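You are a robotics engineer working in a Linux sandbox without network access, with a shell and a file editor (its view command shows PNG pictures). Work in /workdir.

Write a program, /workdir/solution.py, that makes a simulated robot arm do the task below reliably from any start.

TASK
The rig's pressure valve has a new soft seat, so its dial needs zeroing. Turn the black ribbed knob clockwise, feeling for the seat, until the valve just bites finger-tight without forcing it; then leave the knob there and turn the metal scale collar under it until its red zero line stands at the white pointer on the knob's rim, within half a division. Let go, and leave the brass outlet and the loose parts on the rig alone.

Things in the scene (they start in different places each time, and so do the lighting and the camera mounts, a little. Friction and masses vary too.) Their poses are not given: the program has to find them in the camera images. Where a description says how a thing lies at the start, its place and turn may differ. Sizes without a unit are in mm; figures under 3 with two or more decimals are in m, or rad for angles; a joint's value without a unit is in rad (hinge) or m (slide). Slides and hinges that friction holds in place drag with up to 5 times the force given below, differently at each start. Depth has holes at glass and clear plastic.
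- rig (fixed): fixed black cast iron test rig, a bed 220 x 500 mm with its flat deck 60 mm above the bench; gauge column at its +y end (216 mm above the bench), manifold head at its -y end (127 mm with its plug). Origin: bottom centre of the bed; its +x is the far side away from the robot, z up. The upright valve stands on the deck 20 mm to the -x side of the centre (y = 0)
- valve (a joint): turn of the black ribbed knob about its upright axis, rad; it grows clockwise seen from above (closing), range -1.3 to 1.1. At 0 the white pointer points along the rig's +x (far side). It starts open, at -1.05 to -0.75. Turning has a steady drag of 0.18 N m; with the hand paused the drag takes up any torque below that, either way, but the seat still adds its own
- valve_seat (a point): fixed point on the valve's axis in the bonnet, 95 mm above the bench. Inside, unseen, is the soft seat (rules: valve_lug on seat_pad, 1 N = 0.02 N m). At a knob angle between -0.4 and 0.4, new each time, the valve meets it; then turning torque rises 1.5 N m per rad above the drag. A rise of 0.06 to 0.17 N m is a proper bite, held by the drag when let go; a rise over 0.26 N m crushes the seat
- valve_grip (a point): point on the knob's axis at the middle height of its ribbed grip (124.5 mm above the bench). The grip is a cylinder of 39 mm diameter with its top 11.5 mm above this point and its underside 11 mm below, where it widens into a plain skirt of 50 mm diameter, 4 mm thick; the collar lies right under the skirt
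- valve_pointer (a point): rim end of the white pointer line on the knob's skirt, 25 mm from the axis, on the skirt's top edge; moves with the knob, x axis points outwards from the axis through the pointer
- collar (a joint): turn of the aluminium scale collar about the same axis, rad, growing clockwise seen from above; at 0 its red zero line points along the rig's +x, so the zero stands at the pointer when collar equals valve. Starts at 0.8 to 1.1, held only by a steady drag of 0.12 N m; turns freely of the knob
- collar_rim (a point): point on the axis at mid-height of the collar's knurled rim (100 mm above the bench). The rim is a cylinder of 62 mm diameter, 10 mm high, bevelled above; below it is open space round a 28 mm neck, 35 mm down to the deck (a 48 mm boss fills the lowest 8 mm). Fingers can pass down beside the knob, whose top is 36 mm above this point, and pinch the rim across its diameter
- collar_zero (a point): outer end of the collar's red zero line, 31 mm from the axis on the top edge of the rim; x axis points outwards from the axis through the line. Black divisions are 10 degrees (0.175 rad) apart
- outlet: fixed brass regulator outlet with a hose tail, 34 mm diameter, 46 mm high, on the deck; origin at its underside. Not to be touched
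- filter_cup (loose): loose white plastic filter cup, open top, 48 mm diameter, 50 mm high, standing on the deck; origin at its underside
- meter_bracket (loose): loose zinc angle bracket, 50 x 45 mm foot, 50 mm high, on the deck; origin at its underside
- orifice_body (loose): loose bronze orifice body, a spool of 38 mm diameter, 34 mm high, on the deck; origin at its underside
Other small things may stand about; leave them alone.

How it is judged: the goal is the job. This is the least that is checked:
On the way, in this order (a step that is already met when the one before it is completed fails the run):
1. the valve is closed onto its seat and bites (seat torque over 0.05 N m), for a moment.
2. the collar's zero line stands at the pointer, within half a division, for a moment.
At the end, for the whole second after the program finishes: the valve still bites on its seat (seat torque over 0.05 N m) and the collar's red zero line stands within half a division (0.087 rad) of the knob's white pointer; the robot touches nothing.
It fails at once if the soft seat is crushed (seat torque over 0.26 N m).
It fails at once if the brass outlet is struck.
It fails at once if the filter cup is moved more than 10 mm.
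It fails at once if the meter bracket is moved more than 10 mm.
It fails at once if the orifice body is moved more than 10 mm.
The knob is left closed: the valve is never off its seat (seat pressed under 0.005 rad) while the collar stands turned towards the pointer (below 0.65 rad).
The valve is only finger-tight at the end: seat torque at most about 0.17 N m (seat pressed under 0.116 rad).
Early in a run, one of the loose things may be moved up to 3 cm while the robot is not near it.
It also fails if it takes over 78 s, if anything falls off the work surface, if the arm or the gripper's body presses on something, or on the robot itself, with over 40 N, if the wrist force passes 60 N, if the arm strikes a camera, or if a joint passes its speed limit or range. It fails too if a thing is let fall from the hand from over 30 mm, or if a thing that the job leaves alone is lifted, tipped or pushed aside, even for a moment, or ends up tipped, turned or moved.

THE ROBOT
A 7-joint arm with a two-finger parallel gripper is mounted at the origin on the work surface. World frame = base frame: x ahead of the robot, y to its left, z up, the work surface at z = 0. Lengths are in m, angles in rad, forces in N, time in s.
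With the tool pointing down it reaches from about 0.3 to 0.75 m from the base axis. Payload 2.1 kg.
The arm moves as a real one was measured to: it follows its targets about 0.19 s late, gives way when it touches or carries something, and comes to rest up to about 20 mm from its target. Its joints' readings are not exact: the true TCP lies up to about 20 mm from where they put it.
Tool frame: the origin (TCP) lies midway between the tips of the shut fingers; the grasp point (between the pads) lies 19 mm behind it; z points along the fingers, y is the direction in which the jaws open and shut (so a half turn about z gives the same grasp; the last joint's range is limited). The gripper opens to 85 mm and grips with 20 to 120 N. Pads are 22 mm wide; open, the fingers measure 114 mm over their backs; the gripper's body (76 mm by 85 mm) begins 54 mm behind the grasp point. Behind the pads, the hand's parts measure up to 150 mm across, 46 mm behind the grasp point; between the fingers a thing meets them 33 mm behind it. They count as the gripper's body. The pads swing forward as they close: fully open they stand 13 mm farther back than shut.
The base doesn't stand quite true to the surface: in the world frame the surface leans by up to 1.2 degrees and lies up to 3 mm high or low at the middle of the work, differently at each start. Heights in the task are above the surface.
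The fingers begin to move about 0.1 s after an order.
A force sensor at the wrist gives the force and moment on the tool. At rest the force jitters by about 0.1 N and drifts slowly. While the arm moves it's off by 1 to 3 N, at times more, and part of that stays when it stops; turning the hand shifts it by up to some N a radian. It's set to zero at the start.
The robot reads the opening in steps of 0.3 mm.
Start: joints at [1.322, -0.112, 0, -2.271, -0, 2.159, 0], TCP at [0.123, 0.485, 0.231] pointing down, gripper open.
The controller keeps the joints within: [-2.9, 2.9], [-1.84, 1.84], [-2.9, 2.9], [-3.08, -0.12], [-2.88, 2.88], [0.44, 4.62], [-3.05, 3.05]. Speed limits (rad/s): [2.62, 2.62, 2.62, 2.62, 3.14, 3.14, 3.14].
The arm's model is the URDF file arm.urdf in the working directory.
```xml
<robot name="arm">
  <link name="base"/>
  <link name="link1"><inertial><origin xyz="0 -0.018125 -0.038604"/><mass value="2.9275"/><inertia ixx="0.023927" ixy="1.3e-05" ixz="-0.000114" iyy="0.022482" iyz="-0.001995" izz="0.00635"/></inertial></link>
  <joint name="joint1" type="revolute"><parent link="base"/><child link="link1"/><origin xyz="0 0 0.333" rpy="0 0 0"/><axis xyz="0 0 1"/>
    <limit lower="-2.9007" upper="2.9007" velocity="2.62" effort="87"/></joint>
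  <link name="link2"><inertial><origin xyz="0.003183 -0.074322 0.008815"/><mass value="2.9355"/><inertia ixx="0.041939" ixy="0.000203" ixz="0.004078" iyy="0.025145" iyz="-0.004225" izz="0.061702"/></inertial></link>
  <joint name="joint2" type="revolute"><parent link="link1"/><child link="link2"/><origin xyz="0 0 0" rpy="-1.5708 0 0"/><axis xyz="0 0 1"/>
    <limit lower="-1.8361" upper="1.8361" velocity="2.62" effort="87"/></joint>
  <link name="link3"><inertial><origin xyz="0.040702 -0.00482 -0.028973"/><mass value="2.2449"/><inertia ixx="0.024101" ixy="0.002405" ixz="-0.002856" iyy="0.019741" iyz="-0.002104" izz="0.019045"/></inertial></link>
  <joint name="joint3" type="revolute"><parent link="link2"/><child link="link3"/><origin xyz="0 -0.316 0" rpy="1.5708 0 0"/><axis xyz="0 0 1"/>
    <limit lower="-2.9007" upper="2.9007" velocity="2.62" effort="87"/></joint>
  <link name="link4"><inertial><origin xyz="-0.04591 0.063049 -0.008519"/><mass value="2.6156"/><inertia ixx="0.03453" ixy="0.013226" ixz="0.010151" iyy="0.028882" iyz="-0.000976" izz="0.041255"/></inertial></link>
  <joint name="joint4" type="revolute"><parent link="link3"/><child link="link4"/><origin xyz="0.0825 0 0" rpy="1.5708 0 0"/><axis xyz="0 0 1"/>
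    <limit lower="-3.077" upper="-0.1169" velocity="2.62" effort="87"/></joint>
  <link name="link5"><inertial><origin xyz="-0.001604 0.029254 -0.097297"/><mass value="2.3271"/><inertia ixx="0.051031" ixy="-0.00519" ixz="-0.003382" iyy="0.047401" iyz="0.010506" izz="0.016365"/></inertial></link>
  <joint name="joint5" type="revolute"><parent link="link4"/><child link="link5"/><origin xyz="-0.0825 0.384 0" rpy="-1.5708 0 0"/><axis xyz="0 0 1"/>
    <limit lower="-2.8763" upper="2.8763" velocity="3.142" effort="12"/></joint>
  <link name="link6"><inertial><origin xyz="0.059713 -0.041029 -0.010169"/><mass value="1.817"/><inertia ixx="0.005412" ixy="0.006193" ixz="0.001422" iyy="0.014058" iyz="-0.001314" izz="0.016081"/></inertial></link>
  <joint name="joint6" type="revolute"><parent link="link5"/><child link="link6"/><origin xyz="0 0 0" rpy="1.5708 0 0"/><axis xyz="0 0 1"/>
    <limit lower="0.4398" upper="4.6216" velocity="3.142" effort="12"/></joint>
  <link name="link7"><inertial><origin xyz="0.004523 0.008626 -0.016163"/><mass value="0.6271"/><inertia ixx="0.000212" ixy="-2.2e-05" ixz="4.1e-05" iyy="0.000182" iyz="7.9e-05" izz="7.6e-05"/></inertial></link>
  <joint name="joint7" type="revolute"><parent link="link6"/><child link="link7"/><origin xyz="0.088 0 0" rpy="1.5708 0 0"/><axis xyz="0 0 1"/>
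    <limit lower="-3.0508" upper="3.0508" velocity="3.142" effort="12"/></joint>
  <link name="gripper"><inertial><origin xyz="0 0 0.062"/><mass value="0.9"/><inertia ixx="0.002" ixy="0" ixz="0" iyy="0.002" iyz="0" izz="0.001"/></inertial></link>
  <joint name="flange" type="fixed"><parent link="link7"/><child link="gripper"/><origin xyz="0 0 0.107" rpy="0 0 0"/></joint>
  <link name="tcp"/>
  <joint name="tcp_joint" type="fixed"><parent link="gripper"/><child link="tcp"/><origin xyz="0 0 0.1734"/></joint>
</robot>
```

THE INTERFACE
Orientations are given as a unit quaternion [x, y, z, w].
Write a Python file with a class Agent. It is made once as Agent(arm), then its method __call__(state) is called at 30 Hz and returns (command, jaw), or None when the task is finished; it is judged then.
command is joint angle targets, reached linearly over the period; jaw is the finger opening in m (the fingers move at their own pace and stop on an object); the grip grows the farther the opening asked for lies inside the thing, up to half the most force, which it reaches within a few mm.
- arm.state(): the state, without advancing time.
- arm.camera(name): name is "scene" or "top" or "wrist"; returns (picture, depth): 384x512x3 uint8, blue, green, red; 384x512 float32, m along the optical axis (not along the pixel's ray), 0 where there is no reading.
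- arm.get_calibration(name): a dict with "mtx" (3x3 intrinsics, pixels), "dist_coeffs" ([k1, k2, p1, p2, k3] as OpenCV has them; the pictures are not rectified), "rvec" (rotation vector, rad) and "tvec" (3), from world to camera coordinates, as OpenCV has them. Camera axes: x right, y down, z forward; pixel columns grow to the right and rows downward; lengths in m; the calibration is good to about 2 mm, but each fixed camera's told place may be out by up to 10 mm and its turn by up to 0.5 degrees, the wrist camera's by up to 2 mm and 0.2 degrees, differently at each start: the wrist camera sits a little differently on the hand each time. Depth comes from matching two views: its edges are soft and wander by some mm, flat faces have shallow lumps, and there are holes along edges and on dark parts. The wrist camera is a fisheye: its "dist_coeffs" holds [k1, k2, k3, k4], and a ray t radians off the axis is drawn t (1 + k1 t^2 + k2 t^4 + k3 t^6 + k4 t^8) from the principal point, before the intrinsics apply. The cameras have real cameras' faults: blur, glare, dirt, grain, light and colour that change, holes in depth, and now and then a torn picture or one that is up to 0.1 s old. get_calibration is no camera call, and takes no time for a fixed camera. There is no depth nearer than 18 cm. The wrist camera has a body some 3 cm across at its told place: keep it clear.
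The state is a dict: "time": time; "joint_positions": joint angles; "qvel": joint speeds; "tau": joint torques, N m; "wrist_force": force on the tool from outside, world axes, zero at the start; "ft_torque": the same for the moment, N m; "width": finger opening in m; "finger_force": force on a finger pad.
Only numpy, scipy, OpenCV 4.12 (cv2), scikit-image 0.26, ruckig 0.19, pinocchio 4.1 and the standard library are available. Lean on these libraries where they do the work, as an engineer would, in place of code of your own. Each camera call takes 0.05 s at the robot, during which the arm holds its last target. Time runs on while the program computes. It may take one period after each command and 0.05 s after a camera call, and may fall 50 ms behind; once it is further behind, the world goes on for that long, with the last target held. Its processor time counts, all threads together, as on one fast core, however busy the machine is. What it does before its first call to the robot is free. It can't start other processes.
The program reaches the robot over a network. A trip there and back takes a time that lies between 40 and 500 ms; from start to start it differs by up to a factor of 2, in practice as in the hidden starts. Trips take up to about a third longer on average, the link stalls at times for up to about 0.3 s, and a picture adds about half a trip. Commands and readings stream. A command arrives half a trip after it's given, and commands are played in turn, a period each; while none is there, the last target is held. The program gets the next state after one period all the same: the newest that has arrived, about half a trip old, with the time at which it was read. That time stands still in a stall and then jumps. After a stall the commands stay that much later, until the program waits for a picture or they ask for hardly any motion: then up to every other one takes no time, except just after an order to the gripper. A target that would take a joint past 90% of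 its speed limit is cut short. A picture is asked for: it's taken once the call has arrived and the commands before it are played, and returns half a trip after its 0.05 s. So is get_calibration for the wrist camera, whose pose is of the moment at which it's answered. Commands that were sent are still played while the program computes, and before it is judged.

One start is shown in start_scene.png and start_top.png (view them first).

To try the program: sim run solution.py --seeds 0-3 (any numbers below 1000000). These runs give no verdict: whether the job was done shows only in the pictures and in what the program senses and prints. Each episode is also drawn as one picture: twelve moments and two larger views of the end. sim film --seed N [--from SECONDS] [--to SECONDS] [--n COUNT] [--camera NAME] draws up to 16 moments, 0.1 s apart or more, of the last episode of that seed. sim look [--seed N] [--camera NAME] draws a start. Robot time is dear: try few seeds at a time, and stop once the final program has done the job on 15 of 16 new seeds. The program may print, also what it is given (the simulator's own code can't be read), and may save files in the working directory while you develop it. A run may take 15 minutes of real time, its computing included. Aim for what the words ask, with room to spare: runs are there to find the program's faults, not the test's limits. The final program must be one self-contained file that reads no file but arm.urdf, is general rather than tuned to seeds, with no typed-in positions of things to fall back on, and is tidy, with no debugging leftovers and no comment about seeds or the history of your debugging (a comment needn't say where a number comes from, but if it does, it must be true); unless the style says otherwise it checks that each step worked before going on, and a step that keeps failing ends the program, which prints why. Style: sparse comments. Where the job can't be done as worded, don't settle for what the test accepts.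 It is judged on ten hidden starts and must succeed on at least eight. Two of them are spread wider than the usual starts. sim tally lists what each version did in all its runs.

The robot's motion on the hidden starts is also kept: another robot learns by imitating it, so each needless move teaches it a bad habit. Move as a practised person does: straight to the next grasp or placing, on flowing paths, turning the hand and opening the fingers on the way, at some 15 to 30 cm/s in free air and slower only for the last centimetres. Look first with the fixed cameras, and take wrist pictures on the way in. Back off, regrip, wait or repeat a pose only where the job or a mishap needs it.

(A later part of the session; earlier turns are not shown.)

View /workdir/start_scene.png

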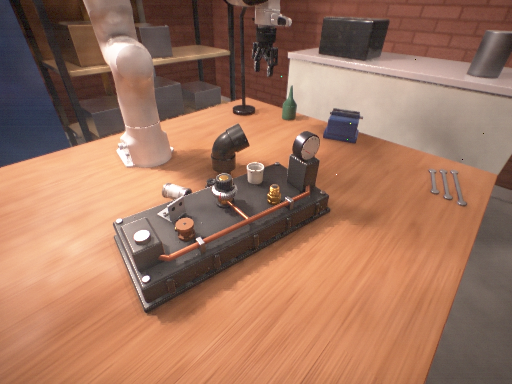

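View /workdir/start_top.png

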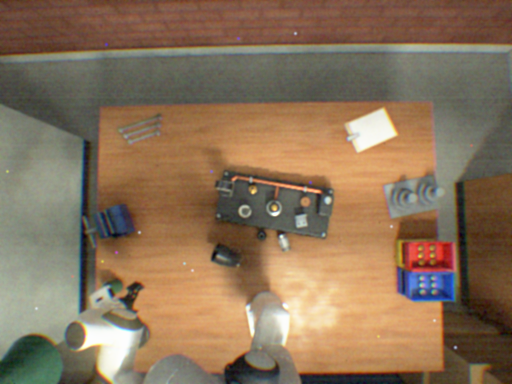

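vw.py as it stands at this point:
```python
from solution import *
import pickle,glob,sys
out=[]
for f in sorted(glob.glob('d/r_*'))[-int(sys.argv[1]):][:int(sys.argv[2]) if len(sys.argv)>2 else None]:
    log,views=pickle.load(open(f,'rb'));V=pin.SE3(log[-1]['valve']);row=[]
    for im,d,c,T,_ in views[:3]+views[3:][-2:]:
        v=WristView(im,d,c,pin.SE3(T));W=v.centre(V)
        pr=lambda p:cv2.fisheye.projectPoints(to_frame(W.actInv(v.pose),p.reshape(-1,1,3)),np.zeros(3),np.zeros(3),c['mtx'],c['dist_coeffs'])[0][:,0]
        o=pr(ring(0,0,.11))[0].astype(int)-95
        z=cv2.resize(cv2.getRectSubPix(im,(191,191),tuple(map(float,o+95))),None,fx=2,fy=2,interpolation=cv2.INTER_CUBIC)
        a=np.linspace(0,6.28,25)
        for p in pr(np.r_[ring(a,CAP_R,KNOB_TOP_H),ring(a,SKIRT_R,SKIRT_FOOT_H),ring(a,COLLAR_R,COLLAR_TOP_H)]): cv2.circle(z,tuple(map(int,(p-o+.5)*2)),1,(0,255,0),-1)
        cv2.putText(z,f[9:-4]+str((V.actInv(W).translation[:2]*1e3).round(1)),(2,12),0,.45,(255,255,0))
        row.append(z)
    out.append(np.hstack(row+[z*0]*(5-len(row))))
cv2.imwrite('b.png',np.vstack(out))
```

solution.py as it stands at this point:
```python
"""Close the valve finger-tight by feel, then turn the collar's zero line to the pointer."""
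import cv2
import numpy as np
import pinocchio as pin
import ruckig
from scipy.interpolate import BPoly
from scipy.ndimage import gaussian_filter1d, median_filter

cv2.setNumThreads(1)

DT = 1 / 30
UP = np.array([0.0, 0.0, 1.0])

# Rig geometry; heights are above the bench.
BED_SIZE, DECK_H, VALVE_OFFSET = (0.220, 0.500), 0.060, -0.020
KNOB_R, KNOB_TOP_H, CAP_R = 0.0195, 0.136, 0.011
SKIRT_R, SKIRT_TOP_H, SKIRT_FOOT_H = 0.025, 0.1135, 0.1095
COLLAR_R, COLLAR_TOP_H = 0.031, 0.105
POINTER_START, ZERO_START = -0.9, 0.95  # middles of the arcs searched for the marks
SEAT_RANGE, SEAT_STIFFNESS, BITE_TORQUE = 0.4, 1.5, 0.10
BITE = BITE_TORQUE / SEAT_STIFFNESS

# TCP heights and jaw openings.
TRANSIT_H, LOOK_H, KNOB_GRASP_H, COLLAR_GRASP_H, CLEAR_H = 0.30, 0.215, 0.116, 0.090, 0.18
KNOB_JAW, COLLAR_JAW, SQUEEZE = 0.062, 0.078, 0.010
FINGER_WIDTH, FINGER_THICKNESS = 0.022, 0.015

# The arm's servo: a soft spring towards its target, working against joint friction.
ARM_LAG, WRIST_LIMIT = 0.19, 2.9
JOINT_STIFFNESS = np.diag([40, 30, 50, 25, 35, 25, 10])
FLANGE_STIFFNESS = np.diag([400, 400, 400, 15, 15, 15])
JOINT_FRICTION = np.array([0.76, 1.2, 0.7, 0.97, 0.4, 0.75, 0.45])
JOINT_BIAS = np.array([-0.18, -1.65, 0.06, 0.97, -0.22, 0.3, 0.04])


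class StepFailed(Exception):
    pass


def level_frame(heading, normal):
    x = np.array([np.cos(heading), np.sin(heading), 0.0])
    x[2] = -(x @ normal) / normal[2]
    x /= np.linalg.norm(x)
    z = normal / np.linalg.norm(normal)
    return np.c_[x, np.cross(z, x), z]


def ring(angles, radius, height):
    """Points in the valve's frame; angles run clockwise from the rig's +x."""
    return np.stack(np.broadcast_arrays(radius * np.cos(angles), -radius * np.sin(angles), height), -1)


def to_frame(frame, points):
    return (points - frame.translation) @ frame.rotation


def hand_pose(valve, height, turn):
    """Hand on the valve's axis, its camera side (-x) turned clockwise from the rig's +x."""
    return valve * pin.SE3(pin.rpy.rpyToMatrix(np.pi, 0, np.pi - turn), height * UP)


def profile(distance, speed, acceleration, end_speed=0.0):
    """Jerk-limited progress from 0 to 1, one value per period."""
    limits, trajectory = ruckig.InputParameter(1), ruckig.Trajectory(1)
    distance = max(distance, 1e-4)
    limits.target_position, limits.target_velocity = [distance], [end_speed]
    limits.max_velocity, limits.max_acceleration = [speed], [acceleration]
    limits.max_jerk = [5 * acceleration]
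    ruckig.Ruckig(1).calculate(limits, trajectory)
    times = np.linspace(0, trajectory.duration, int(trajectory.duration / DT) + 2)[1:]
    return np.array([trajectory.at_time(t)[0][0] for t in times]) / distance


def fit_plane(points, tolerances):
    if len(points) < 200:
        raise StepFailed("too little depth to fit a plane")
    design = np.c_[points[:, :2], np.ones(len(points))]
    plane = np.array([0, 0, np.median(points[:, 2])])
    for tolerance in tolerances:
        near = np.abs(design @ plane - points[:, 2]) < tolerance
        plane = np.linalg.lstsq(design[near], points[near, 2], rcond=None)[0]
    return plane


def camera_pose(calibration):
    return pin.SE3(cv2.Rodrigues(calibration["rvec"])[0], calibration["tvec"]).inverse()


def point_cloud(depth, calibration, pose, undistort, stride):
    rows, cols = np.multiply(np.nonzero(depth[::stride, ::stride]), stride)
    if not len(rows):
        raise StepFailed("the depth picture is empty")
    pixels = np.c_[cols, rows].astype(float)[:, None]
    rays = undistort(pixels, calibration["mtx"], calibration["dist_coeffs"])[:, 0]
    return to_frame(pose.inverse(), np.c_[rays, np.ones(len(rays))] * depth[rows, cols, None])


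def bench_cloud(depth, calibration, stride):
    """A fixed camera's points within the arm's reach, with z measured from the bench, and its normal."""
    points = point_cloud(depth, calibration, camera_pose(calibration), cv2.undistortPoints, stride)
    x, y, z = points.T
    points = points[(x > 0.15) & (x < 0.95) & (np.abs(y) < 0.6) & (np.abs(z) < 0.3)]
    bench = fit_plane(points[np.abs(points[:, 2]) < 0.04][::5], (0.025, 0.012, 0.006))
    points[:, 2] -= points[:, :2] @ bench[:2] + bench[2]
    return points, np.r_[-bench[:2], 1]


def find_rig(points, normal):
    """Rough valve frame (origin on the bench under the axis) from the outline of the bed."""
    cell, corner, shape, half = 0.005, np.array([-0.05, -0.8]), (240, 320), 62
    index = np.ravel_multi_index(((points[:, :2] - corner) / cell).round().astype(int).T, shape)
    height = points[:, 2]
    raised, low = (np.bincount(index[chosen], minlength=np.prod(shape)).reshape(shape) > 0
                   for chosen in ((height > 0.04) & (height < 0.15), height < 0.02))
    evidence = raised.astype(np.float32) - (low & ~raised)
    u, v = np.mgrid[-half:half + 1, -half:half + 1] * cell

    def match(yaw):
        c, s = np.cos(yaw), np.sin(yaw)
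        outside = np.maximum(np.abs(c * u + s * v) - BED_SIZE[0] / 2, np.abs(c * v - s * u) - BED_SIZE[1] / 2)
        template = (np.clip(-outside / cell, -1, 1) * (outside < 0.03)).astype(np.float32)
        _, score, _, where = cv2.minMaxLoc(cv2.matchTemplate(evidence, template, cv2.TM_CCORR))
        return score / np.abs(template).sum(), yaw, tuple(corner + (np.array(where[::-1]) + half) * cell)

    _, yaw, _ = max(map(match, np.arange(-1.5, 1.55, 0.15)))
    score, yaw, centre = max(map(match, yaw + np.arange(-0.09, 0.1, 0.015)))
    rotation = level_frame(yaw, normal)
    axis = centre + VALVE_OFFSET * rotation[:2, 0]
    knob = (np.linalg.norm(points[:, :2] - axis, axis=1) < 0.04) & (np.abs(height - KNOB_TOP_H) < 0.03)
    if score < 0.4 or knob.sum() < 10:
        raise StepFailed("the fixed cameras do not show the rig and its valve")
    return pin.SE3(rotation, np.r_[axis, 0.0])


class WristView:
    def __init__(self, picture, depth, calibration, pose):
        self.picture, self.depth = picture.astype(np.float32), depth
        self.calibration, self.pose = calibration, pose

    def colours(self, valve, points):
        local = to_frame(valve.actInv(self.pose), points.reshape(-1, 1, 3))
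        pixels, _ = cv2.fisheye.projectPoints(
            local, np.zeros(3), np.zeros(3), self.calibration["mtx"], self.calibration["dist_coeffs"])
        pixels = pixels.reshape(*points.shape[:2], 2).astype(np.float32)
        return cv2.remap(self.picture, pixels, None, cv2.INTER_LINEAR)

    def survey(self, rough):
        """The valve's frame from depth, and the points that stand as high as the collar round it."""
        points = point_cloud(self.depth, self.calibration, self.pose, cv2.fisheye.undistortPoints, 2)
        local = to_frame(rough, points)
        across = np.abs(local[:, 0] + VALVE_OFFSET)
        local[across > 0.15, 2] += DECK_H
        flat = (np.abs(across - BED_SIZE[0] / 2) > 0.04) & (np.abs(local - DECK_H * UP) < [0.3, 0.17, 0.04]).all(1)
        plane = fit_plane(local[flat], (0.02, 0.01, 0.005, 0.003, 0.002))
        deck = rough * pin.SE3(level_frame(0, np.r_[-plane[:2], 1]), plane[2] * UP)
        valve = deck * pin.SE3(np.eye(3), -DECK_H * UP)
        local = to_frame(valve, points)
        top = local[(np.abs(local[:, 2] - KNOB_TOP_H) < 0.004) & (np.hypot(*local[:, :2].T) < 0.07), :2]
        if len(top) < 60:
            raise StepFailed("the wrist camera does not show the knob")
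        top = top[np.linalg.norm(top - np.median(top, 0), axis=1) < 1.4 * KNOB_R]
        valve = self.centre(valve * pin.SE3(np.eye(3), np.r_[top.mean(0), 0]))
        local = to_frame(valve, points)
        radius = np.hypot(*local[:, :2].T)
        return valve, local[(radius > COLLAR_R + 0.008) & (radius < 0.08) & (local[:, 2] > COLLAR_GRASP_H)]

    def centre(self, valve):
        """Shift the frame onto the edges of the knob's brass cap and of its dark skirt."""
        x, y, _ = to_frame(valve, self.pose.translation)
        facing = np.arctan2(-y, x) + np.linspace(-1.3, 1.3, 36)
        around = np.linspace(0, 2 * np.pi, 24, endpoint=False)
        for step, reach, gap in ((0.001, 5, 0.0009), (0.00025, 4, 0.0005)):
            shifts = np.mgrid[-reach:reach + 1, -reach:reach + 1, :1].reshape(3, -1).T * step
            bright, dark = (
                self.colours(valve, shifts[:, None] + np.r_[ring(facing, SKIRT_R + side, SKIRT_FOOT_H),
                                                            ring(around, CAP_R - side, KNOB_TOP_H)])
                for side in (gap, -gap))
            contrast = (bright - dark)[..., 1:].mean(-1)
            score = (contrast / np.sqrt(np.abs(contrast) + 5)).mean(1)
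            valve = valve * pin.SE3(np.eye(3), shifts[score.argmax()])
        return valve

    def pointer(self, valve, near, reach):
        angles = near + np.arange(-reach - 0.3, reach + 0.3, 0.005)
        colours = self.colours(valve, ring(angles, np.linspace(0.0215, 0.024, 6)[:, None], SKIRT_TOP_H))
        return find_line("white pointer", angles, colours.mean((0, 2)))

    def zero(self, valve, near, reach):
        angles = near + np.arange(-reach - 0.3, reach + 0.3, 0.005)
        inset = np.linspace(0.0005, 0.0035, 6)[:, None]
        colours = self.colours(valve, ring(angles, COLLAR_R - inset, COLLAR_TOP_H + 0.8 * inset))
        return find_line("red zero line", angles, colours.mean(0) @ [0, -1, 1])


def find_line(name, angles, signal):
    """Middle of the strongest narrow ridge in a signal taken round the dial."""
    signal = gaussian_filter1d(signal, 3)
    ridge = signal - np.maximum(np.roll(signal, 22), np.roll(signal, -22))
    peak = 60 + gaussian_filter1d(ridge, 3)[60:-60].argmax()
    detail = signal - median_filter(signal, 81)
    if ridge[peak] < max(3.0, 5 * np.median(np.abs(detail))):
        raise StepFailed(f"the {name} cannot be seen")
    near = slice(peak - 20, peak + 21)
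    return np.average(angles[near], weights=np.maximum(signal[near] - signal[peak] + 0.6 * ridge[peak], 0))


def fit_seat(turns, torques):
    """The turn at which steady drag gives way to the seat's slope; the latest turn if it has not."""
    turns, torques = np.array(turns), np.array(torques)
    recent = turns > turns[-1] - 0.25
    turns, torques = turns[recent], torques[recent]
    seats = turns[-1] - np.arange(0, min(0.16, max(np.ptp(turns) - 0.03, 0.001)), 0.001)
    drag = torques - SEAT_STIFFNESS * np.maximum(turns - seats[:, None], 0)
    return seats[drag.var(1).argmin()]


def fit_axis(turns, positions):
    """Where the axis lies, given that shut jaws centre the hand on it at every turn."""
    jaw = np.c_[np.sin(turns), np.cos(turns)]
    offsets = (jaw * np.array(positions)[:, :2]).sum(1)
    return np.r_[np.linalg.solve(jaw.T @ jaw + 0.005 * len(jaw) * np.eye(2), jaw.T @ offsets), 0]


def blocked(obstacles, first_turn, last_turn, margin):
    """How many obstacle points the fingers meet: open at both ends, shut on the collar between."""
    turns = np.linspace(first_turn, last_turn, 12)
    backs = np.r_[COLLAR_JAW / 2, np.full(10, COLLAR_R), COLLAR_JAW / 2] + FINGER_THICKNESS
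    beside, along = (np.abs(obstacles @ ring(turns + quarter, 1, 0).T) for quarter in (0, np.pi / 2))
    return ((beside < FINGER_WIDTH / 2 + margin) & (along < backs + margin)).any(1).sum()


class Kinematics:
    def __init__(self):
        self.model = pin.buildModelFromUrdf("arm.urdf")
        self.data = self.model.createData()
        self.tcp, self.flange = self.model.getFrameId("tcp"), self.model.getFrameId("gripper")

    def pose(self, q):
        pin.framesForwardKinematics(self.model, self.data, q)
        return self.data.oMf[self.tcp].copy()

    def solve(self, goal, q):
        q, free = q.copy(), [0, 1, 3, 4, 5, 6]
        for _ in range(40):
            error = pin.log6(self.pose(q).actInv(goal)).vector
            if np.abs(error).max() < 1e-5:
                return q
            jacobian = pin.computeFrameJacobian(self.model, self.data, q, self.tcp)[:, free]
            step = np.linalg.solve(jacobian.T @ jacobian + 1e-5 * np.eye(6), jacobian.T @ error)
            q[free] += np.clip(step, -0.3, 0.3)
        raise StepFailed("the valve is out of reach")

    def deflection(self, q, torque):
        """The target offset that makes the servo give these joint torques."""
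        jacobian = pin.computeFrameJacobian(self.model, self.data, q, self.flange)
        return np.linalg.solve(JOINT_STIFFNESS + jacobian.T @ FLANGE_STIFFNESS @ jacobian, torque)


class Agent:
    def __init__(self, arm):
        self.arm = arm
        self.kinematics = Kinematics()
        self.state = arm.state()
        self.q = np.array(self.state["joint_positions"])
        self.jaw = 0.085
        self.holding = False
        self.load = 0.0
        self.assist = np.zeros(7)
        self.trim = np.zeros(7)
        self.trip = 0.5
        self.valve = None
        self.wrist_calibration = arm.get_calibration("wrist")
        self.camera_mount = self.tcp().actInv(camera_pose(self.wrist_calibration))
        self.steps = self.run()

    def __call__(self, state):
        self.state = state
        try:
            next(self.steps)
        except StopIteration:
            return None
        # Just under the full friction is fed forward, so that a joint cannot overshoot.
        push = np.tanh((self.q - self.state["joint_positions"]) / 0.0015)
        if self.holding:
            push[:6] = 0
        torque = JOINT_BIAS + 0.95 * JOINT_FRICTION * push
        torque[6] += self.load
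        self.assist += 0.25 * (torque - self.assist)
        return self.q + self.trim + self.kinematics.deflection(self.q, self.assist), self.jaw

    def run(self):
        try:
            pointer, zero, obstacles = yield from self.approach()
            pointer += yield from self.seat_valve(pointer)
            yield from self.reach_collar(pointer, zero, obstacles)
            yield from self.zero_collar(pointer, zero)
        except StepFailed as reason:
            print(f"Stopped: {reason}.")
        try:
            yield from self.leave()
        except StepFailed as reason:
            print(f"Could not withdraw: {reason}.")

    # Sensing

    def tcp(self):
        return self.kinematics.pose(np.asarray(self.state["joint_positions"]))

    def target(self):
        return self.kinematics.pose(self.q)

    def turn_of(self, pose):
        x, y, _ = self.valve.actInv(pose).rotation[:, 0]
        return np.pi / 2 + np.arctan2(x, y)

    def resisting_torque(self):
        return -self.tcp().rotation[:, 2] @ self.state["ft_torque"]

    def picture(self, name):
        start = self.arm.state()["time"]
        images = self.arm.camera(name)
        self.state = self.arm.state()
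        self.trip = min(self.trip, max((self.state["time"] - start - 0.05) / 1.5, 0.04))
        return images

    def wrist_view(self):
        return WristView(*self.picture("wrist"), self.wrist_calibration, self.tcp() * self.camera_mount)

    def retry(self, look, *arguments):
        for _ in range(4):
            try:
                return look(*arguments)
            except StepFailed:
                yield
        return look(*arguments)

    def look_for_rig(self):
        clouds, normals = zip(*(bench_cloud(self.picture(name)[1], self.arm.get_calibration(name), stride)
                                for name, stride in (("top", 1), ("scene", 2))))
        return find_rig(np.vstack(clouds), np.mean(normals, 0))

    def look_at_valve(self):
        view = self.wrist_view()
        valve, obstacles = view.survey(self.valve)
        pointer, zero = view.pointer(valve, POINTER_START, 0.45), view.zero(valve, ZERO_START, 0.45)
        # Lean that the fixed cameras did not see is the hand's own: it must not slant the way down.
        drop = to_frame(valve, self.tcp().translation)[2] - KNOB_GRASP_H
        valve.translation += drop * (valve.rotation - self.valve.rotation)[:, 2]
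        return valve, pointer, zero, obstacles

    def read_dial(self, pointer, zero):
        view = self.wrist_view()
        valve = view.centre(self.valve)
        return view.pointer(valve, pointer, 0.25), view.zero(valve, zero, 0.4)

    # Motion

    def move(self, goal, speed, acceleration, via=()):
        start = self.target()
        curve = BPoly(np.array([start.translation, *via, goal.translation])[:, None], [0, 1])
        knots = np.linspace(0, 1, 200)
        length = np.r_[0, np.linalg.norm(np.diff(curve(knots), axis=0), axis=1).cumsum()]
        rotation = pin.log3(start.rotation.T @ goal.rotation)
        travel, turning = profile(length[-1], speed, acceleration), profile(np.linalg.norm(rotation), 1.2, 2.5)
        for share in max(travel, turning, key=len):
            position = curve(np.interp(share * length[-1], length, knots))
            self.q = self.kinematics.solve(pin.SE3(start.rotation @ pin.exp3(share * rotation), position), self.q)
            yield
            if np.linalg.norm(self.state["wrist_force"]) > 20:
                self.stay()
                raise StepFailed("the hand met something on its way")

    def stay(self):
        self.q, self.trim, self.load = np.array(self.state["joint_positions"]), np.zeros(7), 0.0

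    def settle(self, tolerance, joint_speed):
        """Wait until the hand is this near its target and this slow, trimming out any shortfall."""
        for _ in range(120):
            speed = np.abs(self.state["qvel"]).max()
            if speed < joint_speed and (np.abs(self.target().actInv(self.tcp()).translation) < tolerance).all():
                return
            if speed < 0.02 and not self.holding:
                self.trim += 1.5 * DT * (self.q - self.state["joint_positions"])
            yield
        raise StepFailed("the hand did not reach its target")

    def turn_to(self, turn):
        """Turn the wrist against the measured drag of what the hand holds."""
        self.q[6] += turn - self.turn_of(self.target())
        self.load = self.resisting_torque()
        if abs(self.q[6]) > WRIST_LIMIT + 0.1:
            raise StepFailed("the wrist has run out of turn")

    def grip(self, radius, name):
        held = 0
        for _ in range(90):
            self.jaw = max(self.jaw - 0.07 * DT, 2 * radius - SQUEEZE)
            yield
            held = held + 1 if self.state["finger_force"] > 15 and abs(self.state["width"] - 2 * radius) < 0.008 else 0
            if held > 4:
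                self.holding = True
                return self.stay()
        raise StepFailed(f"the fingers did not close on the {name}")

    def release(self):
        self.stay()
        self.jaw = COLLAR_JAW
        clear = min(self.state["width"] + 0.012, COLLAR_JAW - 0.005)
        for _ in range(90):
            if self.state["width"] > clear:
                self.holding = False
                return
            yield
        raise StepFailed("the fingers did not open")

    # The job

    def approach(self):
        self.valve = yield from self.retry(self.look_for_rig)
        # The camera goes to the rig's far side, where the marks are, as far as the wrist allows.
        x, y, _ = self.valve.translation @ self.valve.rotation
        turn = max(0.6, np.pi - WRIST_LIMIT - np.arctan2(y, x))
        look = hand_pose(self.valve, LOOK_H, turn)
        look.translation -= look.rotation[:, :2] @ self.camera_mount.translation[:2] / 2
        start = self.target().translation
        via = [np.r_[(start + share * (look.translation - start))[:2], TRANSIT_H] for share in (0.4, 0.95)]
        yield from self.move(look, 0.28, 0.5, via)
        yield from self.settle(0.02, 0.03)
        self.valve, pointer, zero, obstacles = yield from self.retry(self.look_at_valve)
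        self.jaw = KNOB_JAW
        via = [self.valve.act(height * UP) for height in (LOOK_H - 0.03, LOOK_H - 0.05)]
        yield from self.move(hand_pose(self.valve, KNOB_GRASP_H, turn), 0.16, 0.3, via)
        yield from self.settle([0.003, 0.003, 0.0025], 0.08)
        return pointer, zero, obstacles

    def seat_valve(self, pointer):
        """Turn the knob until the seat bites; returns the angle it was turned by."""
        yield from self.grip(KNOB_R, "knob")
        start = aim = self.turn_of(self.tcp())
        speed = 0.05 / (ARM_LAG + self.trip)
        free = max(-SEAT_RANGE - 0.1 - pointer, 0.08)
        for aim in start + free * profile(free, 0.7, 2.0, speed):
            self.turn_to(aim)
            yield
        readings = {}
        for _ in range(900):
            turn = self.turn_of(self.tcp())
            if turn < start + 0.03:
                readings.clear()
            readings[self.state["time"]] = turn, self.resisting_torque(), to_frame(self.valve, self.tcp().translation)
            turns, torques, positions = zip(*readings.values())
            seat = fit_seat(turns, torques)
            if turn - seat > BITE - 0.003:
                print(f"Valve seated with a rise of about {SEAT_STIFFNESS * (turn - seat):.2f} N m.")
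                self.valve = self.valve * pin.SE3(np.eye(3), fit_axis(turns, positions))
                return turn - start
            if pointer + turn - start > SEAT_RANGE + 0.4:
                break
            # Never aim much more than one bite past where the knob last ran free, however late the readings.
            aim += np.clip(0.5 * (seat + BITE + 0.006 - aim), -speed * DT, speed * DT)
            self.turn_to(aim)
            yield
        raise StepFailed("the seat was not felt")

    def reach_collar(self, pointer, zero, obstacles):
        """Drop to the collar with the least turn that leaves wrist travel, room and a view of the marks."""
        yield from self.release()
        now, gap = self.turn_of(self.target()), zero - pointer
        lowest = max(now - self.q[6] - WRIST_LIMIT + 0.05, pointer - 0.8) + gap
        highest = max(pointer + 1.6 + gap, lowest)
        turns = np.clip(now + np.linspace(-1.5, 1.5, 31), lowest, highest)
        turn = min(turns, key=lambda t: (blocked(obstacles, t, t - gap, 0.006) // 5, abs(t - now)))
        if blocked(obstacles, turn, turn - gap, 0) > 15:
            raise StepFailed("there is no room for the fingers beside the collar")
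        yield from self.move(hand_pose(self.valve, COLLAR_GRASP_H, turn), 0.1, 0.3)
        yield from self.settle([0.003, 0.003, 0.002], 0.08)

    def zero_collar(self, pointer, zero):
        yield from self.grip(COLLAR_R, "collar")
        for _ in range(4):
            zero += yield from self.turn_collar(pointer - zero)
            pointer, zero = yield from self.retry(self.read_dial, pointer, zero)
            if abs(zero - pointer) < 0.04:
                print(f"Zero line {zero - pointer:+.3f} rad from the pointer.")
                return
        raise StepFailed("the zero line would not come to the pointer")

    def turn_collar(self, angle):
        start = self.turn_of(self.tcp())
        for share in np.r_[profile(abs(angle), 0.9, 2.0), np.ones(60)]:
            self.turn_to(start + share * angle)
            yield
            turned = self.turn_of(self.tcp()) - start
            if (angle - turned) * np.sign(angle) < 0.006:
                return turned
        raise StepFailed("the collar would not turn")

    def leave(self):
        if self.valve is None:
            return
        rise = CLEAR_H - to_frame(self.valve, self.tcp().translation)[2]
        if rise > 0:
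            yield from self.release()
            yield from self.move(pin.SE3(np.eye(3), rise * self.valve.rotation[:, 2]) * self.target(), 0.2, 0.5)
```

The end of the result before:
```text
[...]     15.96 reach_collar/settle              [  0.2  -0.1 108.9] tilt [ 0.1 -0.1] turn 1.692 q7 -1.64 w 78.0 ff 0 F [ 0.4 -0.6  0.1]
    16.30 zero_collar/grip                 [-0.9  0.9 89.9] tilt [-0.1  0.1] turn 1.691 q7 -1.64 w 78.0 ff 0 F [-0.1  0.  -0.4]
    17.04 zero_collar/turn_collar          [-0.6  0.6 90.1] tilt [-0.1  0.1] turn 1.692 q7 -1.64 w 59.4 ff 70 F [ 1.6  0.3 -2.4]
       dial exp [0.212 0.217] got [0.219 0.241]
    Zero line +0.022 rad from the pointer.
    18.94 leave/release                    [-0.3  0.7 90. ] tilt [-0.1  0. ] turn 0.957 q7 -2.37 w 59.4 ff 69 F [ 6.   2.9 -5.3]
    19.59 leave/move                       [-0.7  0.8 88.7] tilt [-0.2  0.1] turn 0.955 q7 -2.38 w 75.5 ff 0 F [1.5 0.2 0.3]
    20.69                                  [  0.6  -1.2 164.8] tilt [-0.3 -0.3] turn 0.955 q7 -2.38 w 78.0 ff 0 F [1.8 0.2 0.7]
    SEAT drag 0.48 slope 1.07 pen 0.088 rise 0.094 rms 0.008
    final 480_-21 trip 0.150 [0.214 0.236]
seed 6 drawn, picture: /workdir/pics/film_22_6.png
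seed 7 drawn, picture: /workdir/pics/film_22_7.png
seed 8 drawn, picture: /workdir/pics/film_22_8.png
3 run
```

```bash
cd /workdir; python - <<'E'
s=open('solution.py').read()
def rep(a,b):
    global s
    assert s.count(a)==1,a
    s=s.replace(a,b)
rep('FINGER_WIDTH, FINGER_THICKNESS = 0.022, 0.015\n','FINGER_WIDTH, FINGER_THICKNESS = 0.022, 0.015\nGRIP_GIVE = 0.012  # how far the hand turns before the held part follows\n')
rep('''        start = self.turn_of(self.tcp())
        for share in np.r_[profile(abs(angle), 0.9, 2.0), np.ones(60)]:
            self.turn_to(start + share * angle)
            yield
            turned = self.turn_of(self.tcp()) - start
''','''        start, give = self.turn_of(self.tcp()), np.sign(angle) * GRIP_GIVE
        for share in np.r_[profile(abs(angle), 0.9, 2.0), np.ones(75)]:
            self.turn_to(start + share * (angle + give))
            yield
            turned = self.turn_of(self.tcp()) - start - give
''')
rep('''        free = max(-SEAT_RANGE - 0.1 - pointer, 0.08)
''','''        free = max(-SEAT_RANGE - 0.12 - pointer, 0.08)
''')
rep('''0.5 * (seat + BITE + 0.006 - aim)''','''0.5 * (max(seat, start + free) + BITE + 0.006 - aim)''')
rep('''["wrist_force"]) > 20''','''["wrist_force"]) > 25''')
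rep('''    def retry(self, look, *arguments):
        for _ in range(4):
            try:
                return look(*arguments)
            except StepFailed:
                yield
        return look(*arguments)
''','''    def retry(self, look, *arguments, sidestep=0.0):
        """Look again after a bad picture, if allowed from a little aside to dodge glare and dirt."""
        for direction in np.arange(4) * np.pi / 2:
            try:
                return look(*arguments)
            except StepFailed as reason:
                print(f"Looking again: {reason}.")
            yield
            if sidestep:
                yield from self.move(self.target() * pin.SE3(np.eye(3), ring(direction, sidestep, 0)), 0.1, 0.3)
                yield from self.settle(0.01, 0.03)
        return look(*arguments)
''')
rep('self.retry(self.look_at_valve)','self.retry(self.look_at_valve, sidestep=0.02)')
open('solution.py','w').write(s)
E
cat > rob.py <<'E'
import solution as S, pickle,glob
from solution import *
rng=np.random.default_rng(0);orig=S.find_line;M=[]
def fl(n,a,sig):
    g=gaussian_filter1d(sig,3);r=(g-np.maximum(np.roll(g,22),np.roll(g,-22)))[60:-60];p=r.argmax()
    M.append('%3.0f/%2.0f/%2.0f'%(r[p],r[np.abs(np.arange(len(r))-p)>25].max(),max(3,5*np.median(np.abs(g-median_filter(g,81))))));return orig(n,a,sig)
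S.find_line=fl
def read(im,d,c,T,V,i,ex):
    v=WristView(im,d,c,pin.SE3(T))
    if i==0: W,_=v.survey(pin.SE3(V));return v.pointer(W,-.9,.45),v.zero(W,.95,.45)
    W=v.centre(pin.SE3(V));return v.pointer(W,ex,.25),v.zero(W,ex,.4)
E=[[],[]];F=[0,0]
for f in sorted(glob.glob('d/r_*'))[2:]:
    log,views=pickle.load(open(f,'rb'));t=[l['turn'] for l in log if l['ph']=='seat_valve'];ex=0;o=[]
    for i in (0,1):
        M.clear();p,z=read(*views[i],i,ex);o+=M
        for k in range(12):
            im=cv2.GaussianBlur(views[i][0].astype('f4'),(0,0),rng.uniform(.3,1.5));g=rng.uniform(.35,1)
            im=np.clip(im*g+rng.uniform(0,150)*(1-g)+rng.normal(0,rng.uniform(0,4),im.shape),0,255)
            try: a,b=read(im,*views[i][1:],i,ex);E[i].append(abs(b-a-z+p))
            except StepFailed: F[i]+=1
        ex=p+t[-1]-t[0]
    print(f,o)
for e,n in zip(E,F): print(len(e),'refused',n,np.percentile(e,[50,95,100]).round(3))
E
python rob.py; cat solution.py dbg.py > dev.py; sim run dev.py --seeds 10-15 > o1.txt; grep -E "^seed.*(ran|stop)|peaks|SEAT|dial|final|first|Stopped|Looking|Could|Error" o1.txt; python vw.py 6
```

View /workdir/b.png

```text
d/r_188622_590_-95.pkl ['114/ 1/ 3', ' 41/ 1/ 3', ' 69/ 1/ 3', ' 55/ 1/ 3']
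d/r_188623_459_27.pkl ['116/ 5/ 8', ' 76/ 2/ 3', '117/ 1/ 3', ' 97/ 3/ 3']
d/r_188625_519_-1.pkl [' 84/ 4/ 7', ' 76/ 2/ 4', ' 82/-1/ 5', ' 65/ 1/ 3']
d/r_188699_487_107.pkl ['115/ 7/ 9', ' 48/ 1/ 3', ' 82/ 4/ 3', ' 67/ 0/ 3']
d/r_188728_458_89.pkl [' 73/ 6/10', ' 82/-0/ 3', ' 89/-1/ 3', ' 25/ 2/ 4']
d/r_188730_558_19.pkl [' 98/ 3/11', ' 68/ 2/ 3', ' 77/-2/ 7', ' 70/ 3/ 5']
d/r_188734_480_-21.pkl [' 72/ 2/ 6', ' 79/ 0/ 3', ' 96/ 0/ 4', '101/ 2/ 3']
84 refused 0 [0.002 0.017 0.02 ]
84 refused 0 [0.001 0.003 0.009]
seed 10: ran (21.13 s, 0.05 s of it while the program computed)
  peaks (forces smoothed over 0.04 s; joint_speed as a share of its limit): {'wrist_N': 11.48, 'joint_speed': 0.34}
       first [-1.017  1.056] 0 [ 0.0121 -0.0133  0.0078]
       dial exp [-0.135 -0.131] got [-0.165 -0.16 ]
    SEAT drag 0.50 slope 1.29 pen 0.076 rise 0.098 rms 0.008
    final 610_-115 trip 0.094 [-0.142 -0.141]
seed 11: ran (23.82 s)
  peaks (forces smoothed over 0.04 s; joint_speed as a share of its limit): {'wrist_N': 9.29, 'joint_speed': 0.38}
       first [-0.793  0.953] 0 [0.0191 0.0003 0.0062]
       dial exp [0.494 0.5  ] got [0.529 0.533]
    SEAT drag 0.38 slope 1.11 pen 0.088 rise 0.098 rms 0.009
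    final 475_21 trip 0.144 [0.497 0.502]
seed 12: ran (18.48 s)
  peaks (forces smoothed over 0.04 s; joint_speed as a share of its limit): {'wrist_N': 12.27, 'joint_speed': 0.34}
       first [-0.768  0.85 ] 0 [ 0.0176 -0.0123  0.0146]
       dial exp [-0.152 -0.146] got [-0.168 -0.147]
    SEAT drag 0.61 slope 1.06 pen 0.091 rise 0.096 rms 0.010
    final 615_-12 trip 0.111 [-0.174 -0.154]
seed 13: ran (19.62 s)
  peaks (forces smoothed over 0.04 s; joint_speed as a share of its limit): {'wrist_N': 12.67, 'joint_speed': 0.37}
       first [-0.82   0.913] 0 [ 0.0085 -0.0087  0.0095]
       dial exp [-0.123 -0.118] got [-0.135 -0.126]
    SEAT drag 0.34 slope 1.10 pen 0.086 rise 0.095 rms 0.009
    final 532_85 trip 0.139 [-0.145 -0.132]
seed 14: ran (20.21 s)
  peaks (forces smoothed over 0.04 s; joint_speed as a share of its limit): {'wrist_N': 11.12, 'joint_speed': 0.39}
       first [-0.747  0.869] 0 [ 0.017  -0.0133  0.0115]
       dial exp [0.082 0.085] got [0.067 0.082]
    SEAT drag 0.74 slope 0.95 pen 0.098 rise 0.093 rms 0.008
    final 657_55 trip 0.122 [0.06  0.078]
seed 15: ran (21.36 s)
  peaks (forces smoothed over 0.04 s; joint_speed as a share of its limit): {'wrist_N': 12.11, 'joint_speed': 0.33}
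       first [-0.874  1.057] 0 [ 0.0155 -0.0053  0.0092]
       dial exp [-0.015 -0.011] got [-0.067 -0.035]
    SEAT drag 0.79 slope 0.96 pen 0.097 rise 0.093 rms 0.009
    final 598_5 trip 0.128 [-0.039 -0.01 ]
```

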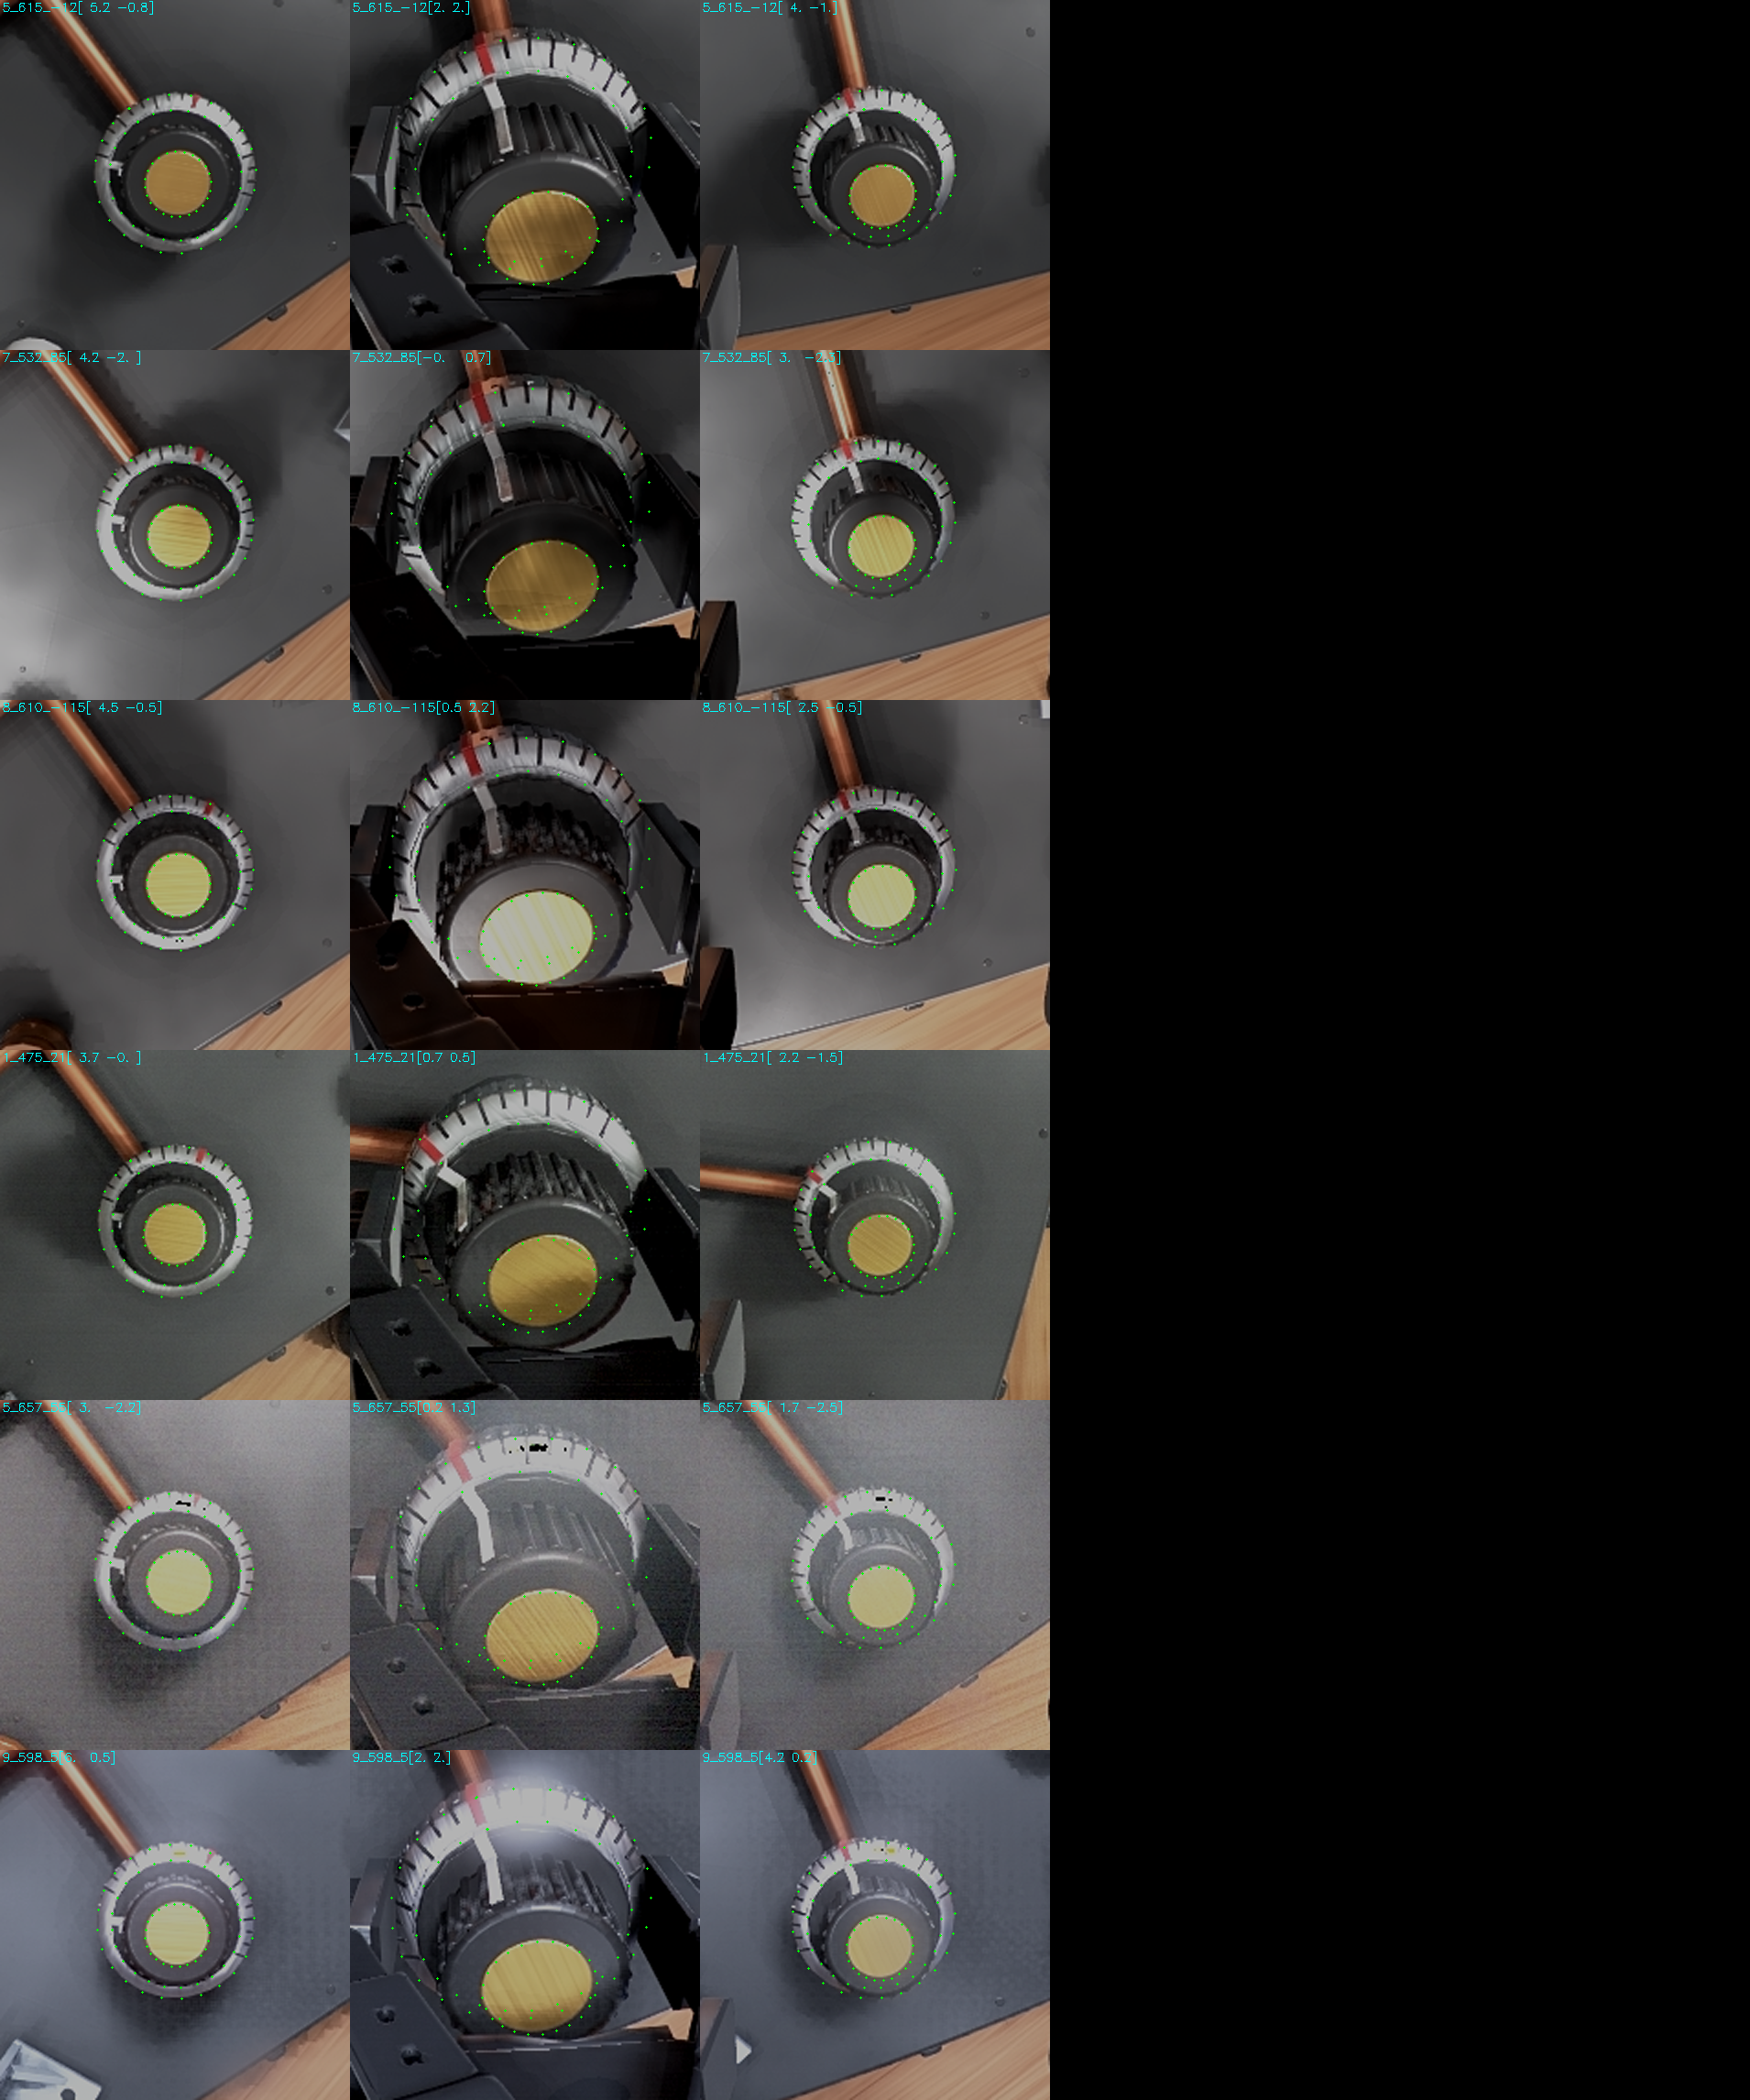

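```bash
cd /workdir; python - <<'E'
s=open('solution.py').read()
def rep(a,b):
    global s
    assert s.count(a)==1,a
    s=s.replace(a,b)
rep('''        return find_line("red zero line", angles, colours.mean(0) @ [0, -1, 1])
''','''        redness = colours @ [0, -1, 1]
        return find_line("red zero line", angles, np.maximum(redness, np.median(redness) - 5).mean(0))
''')
rep('max(3.0, 5 *','max(5.0, 5 *')
rep('''        pointer, zero = view.pointer(valve, POINTER_START, 0.45), view.zero(valve, ZERO_START, 0.45)
''','''        pointer, zero = view.pointer(valve, POINTER_START, 0.45), None
        with suppress(StepFailed):
            zero = view.zero(valve, ZERO_START, 0.35)
''')
rep('import cv2\n','from contextlib import suppress\n\nimport cv2\n')
rep('''        yield from self.reach_collar(pointer, zero, obstacles)''','''        yield from self.reach_collar(pointer, (ZERO_FARTHEST if zero is None else zero) - pointer, obstacles)''')
rep('def reach_collar(self, pointer, zero, obstacles)','def reach_collar(self, pointer, gap, obstacles)')
rep('now, gap = self.turn_of(self.target()), zero - pointer','now = self.turn_of(self.target())')
rep('SEAT_RANGE, SEAT_S','ZERO_FARTHEST = 1.1\nSEAT_RANGE, SEAT_S')
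rep('''"collar")
''','''"collar")
        if zero is None:
            print("Glare hid the zero line: turning it into view.")
            turned = yield from self.turn_collar(-0.3)
            pointer, zero = yield from self.retry(self.read_dial, pointer, ZERO_START + turned)
''')
rep('WRIST_LIMIT + 0.05, pointer','WRIST_LIMIT + 0.08, pointer')
open('solution.py','w').write(s)
E
python rob.py | tail -8
cat solution.py dbg.py > dev.py; cp dev.py dev2.py; cat >> dev2.py <<'E'
_B=Agent
class Agent(_B):
    n=0;m=0
    def look_at_valve(s):
        s.n+=1
        if s.n==1: raise StepFailed('injected')
        v,p,z,o=super().look_at_valve()
        return v,p,None,np.repeat(ring(np.linspace(3.1,3.4,10),.05,.1),4,0)
    def turn_collar(s,a):
        s.m+=1
        return (yield from super().turn_collar(a+(.1 if s.m==2 else 0)))
E
sim run dev2.py --seeds 15
```

```text
d/r_214695_615_-12.pkl ['118/ 5/ 4', ' 51/ 0/ 3', '133/ 1/ 3', ' 97/ 0/ 3']
d/r_214697_532_85.pkl ['107/ 2/ 3', ' 65/ 0/ 3', ' 97/ 4/ 4', ' 77/ 1/ 3']
d/r_214698_610_-115.pkl ['113/ 9/ 8', ' 57/ 0/ 3', ' 95/ 1/ 3', ' 79/ 2/ 3']
d/r_214701_475_21.pkl [' 75/19/18', ' 72/ 1/ 3', '134/-1/ 7', ' 93/ 2/ 3']
d/r_214725_657_55.pkl [' 87/ 2/ 6', ' 19/ 1/ 3', ' 72/-1/ 3', ' 51/ 1/ 3']
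d/r_214729_598_5.pkl [' 76/ 1/10', ' 26/ 0/ 3', ' 51/-3/ 8', ' 44/ 1/ 3']
156 refused 0 [0.003 0.018 0.02 ]
156 refused 0 [0.001 0.005 0.011]
seed 15: ran (24.94 s, 0.05 s of it while the program computed)
  peaks (forces smoothed over 0.04 s; joint_speed as a share of its limit): {'wrist_N': 12.29, 'joint_speed': 0.33}
  printed:
     0.08 approach/move                    [-587.9  311.   221.9] tilt [ 0.3 -1.2] turn 1.505 q7 0.00 w 85.4 ff 0 F [0.1 0.  0.1]
     3.72 approach/settle                  [-42.1   9.8 228.1] tilt [ 0.3 -0.4] turn 0.626 q7 -2.16 w 84.9 ff 0 F [-1.7  0.5  0.9]
    Looking again: injected.
     4.01 approach/retry                   [-32.7   8.2 210.8] tilt [-0.2 -0.6] turn 0.602 q7 -2.19 w 84.9 ff 0 F [-0.5  0.1 -0.1]
     4.05 approach/retry/move              [-32.5   8.4 210.9] tilt [-0.2 -0.6] turn 0.601 q7 -2.19 w 84.9 ff 0 F [-0.6 -0.1 -0.1]
     4.82 approach/retry/settle            [-41.4  16.7 214.4] tilt [-0.  -0.5] turn 0.593 q7 -2.18 w 84.9 ff 0 F [-0.2 -0.1 -0.2]
       first [-0.886  1.063] 0 [ 0.0157 -0.0047  0.0093]
     5.12 approach/move                    [-59.3  19.1 208.7] tilt [-2.2  0.1] turn 0.595 q7 -2.16 w 84.9 ff 0 F [-0.5  0.   0.5]
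     6.92 approach/settle                  [  0.4  -1.5 125. ] tilt [-0.7  0. ] turn 0.600 q7 -2.22 w 62.0 ff 0 F [-0.3  0.1 -1.2]
     7.34 seat_valve/grip                  [  1.2  -1.8 117.8] tilt [-0.3  0. ] turn 0.599 q7 -2.22 w 62.0 ff 0 F [-0.5 -0.   0.3]
     8.27 seat_valve                       [ -2.   -2.6 115.6] tilt [-0.2 -0.2] turn 0.600 q7 -2.21 w 37.0 ff 62 F [-0.8 -1.3  0.5]
    Valve seated with a rise of about 0.10 N m.
    14.07 reach_collar/release             [  0.1  -1.  115.6] tilt [-0.3 -0.3] turn 1.456 q7 -1.35 w 37.0 ff 62 F [-5.1 -0.2  3.9]
    14.54 reach_collar/move                [ -0.3  -1.1 114.9] tilt [-0.4 -0.4] turn 1.463 q7 -1.35 w 52.5 ff 0 F [0.  0.2 0.9]
    15.47 reach_collar/settle              [  0.5  -0.7 103.6] tilt [-0.  -0.2] turn 1.287 q7 -1.52 w 78.0 ff 0 F [-0.1 -0.3  1.3]
    15.86 zero_collar/grip                 [-0.1 -0.8 88. ] tilt [-0.1 -0.3] turn 1.162 q7 -1.65 w 78.0 ff 0 F [-0.2  0.5 -0. ]
    Glare hid the zero line: turning it into view.
    16.53 zero_collar/turn_collar/turn_collar [-0.5 -1.  89.4] tilt [-0.  -0.2] turn 1.155 q7 -1.65 w 59.2 ff 69 F [ 2.9 -0.9 -2. ]
       dial exp [-0.031  0.655] got [-0.017  0.754]
       dial exp [-0.017  0.088] got [-0.068  0.055]
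       dial exp [-0.068 -0.062] got [-0.064 -0.075]
    Zero line -0.010 rad from the pointer.
    21.12 leave/release                    [ 0.5  0.3 89.4] tilt [ 0.  -0.2] turn 0.026 q7 -2.78 w 59.2 ff 69 F [ 4.9  1.9 -3.7]
    21.71 leave/move                       [-0.2  0.1 87.2] tilt [-0.2 -0.3] turn 0.025 q7 -2.78 w 71.9 ff 0 F [-1.  -0.5 -0.5]
    22.81                                  [  2.1   0.2 166.6] tilt [-0.1 -0.3] turn 0.027 q7 -2.78 w 78.0 ff 0 F [-0.5  0.9  1.4]
    SEAT drag 0.79 slope 1.03 pen 0.089 rise 0.092 rms 0.009
    final 598_5 trip 0.128 [-0.061 -0.064]
seed 15 drawn, picture: /workdir/pics/film_29_15.png
1 run
```

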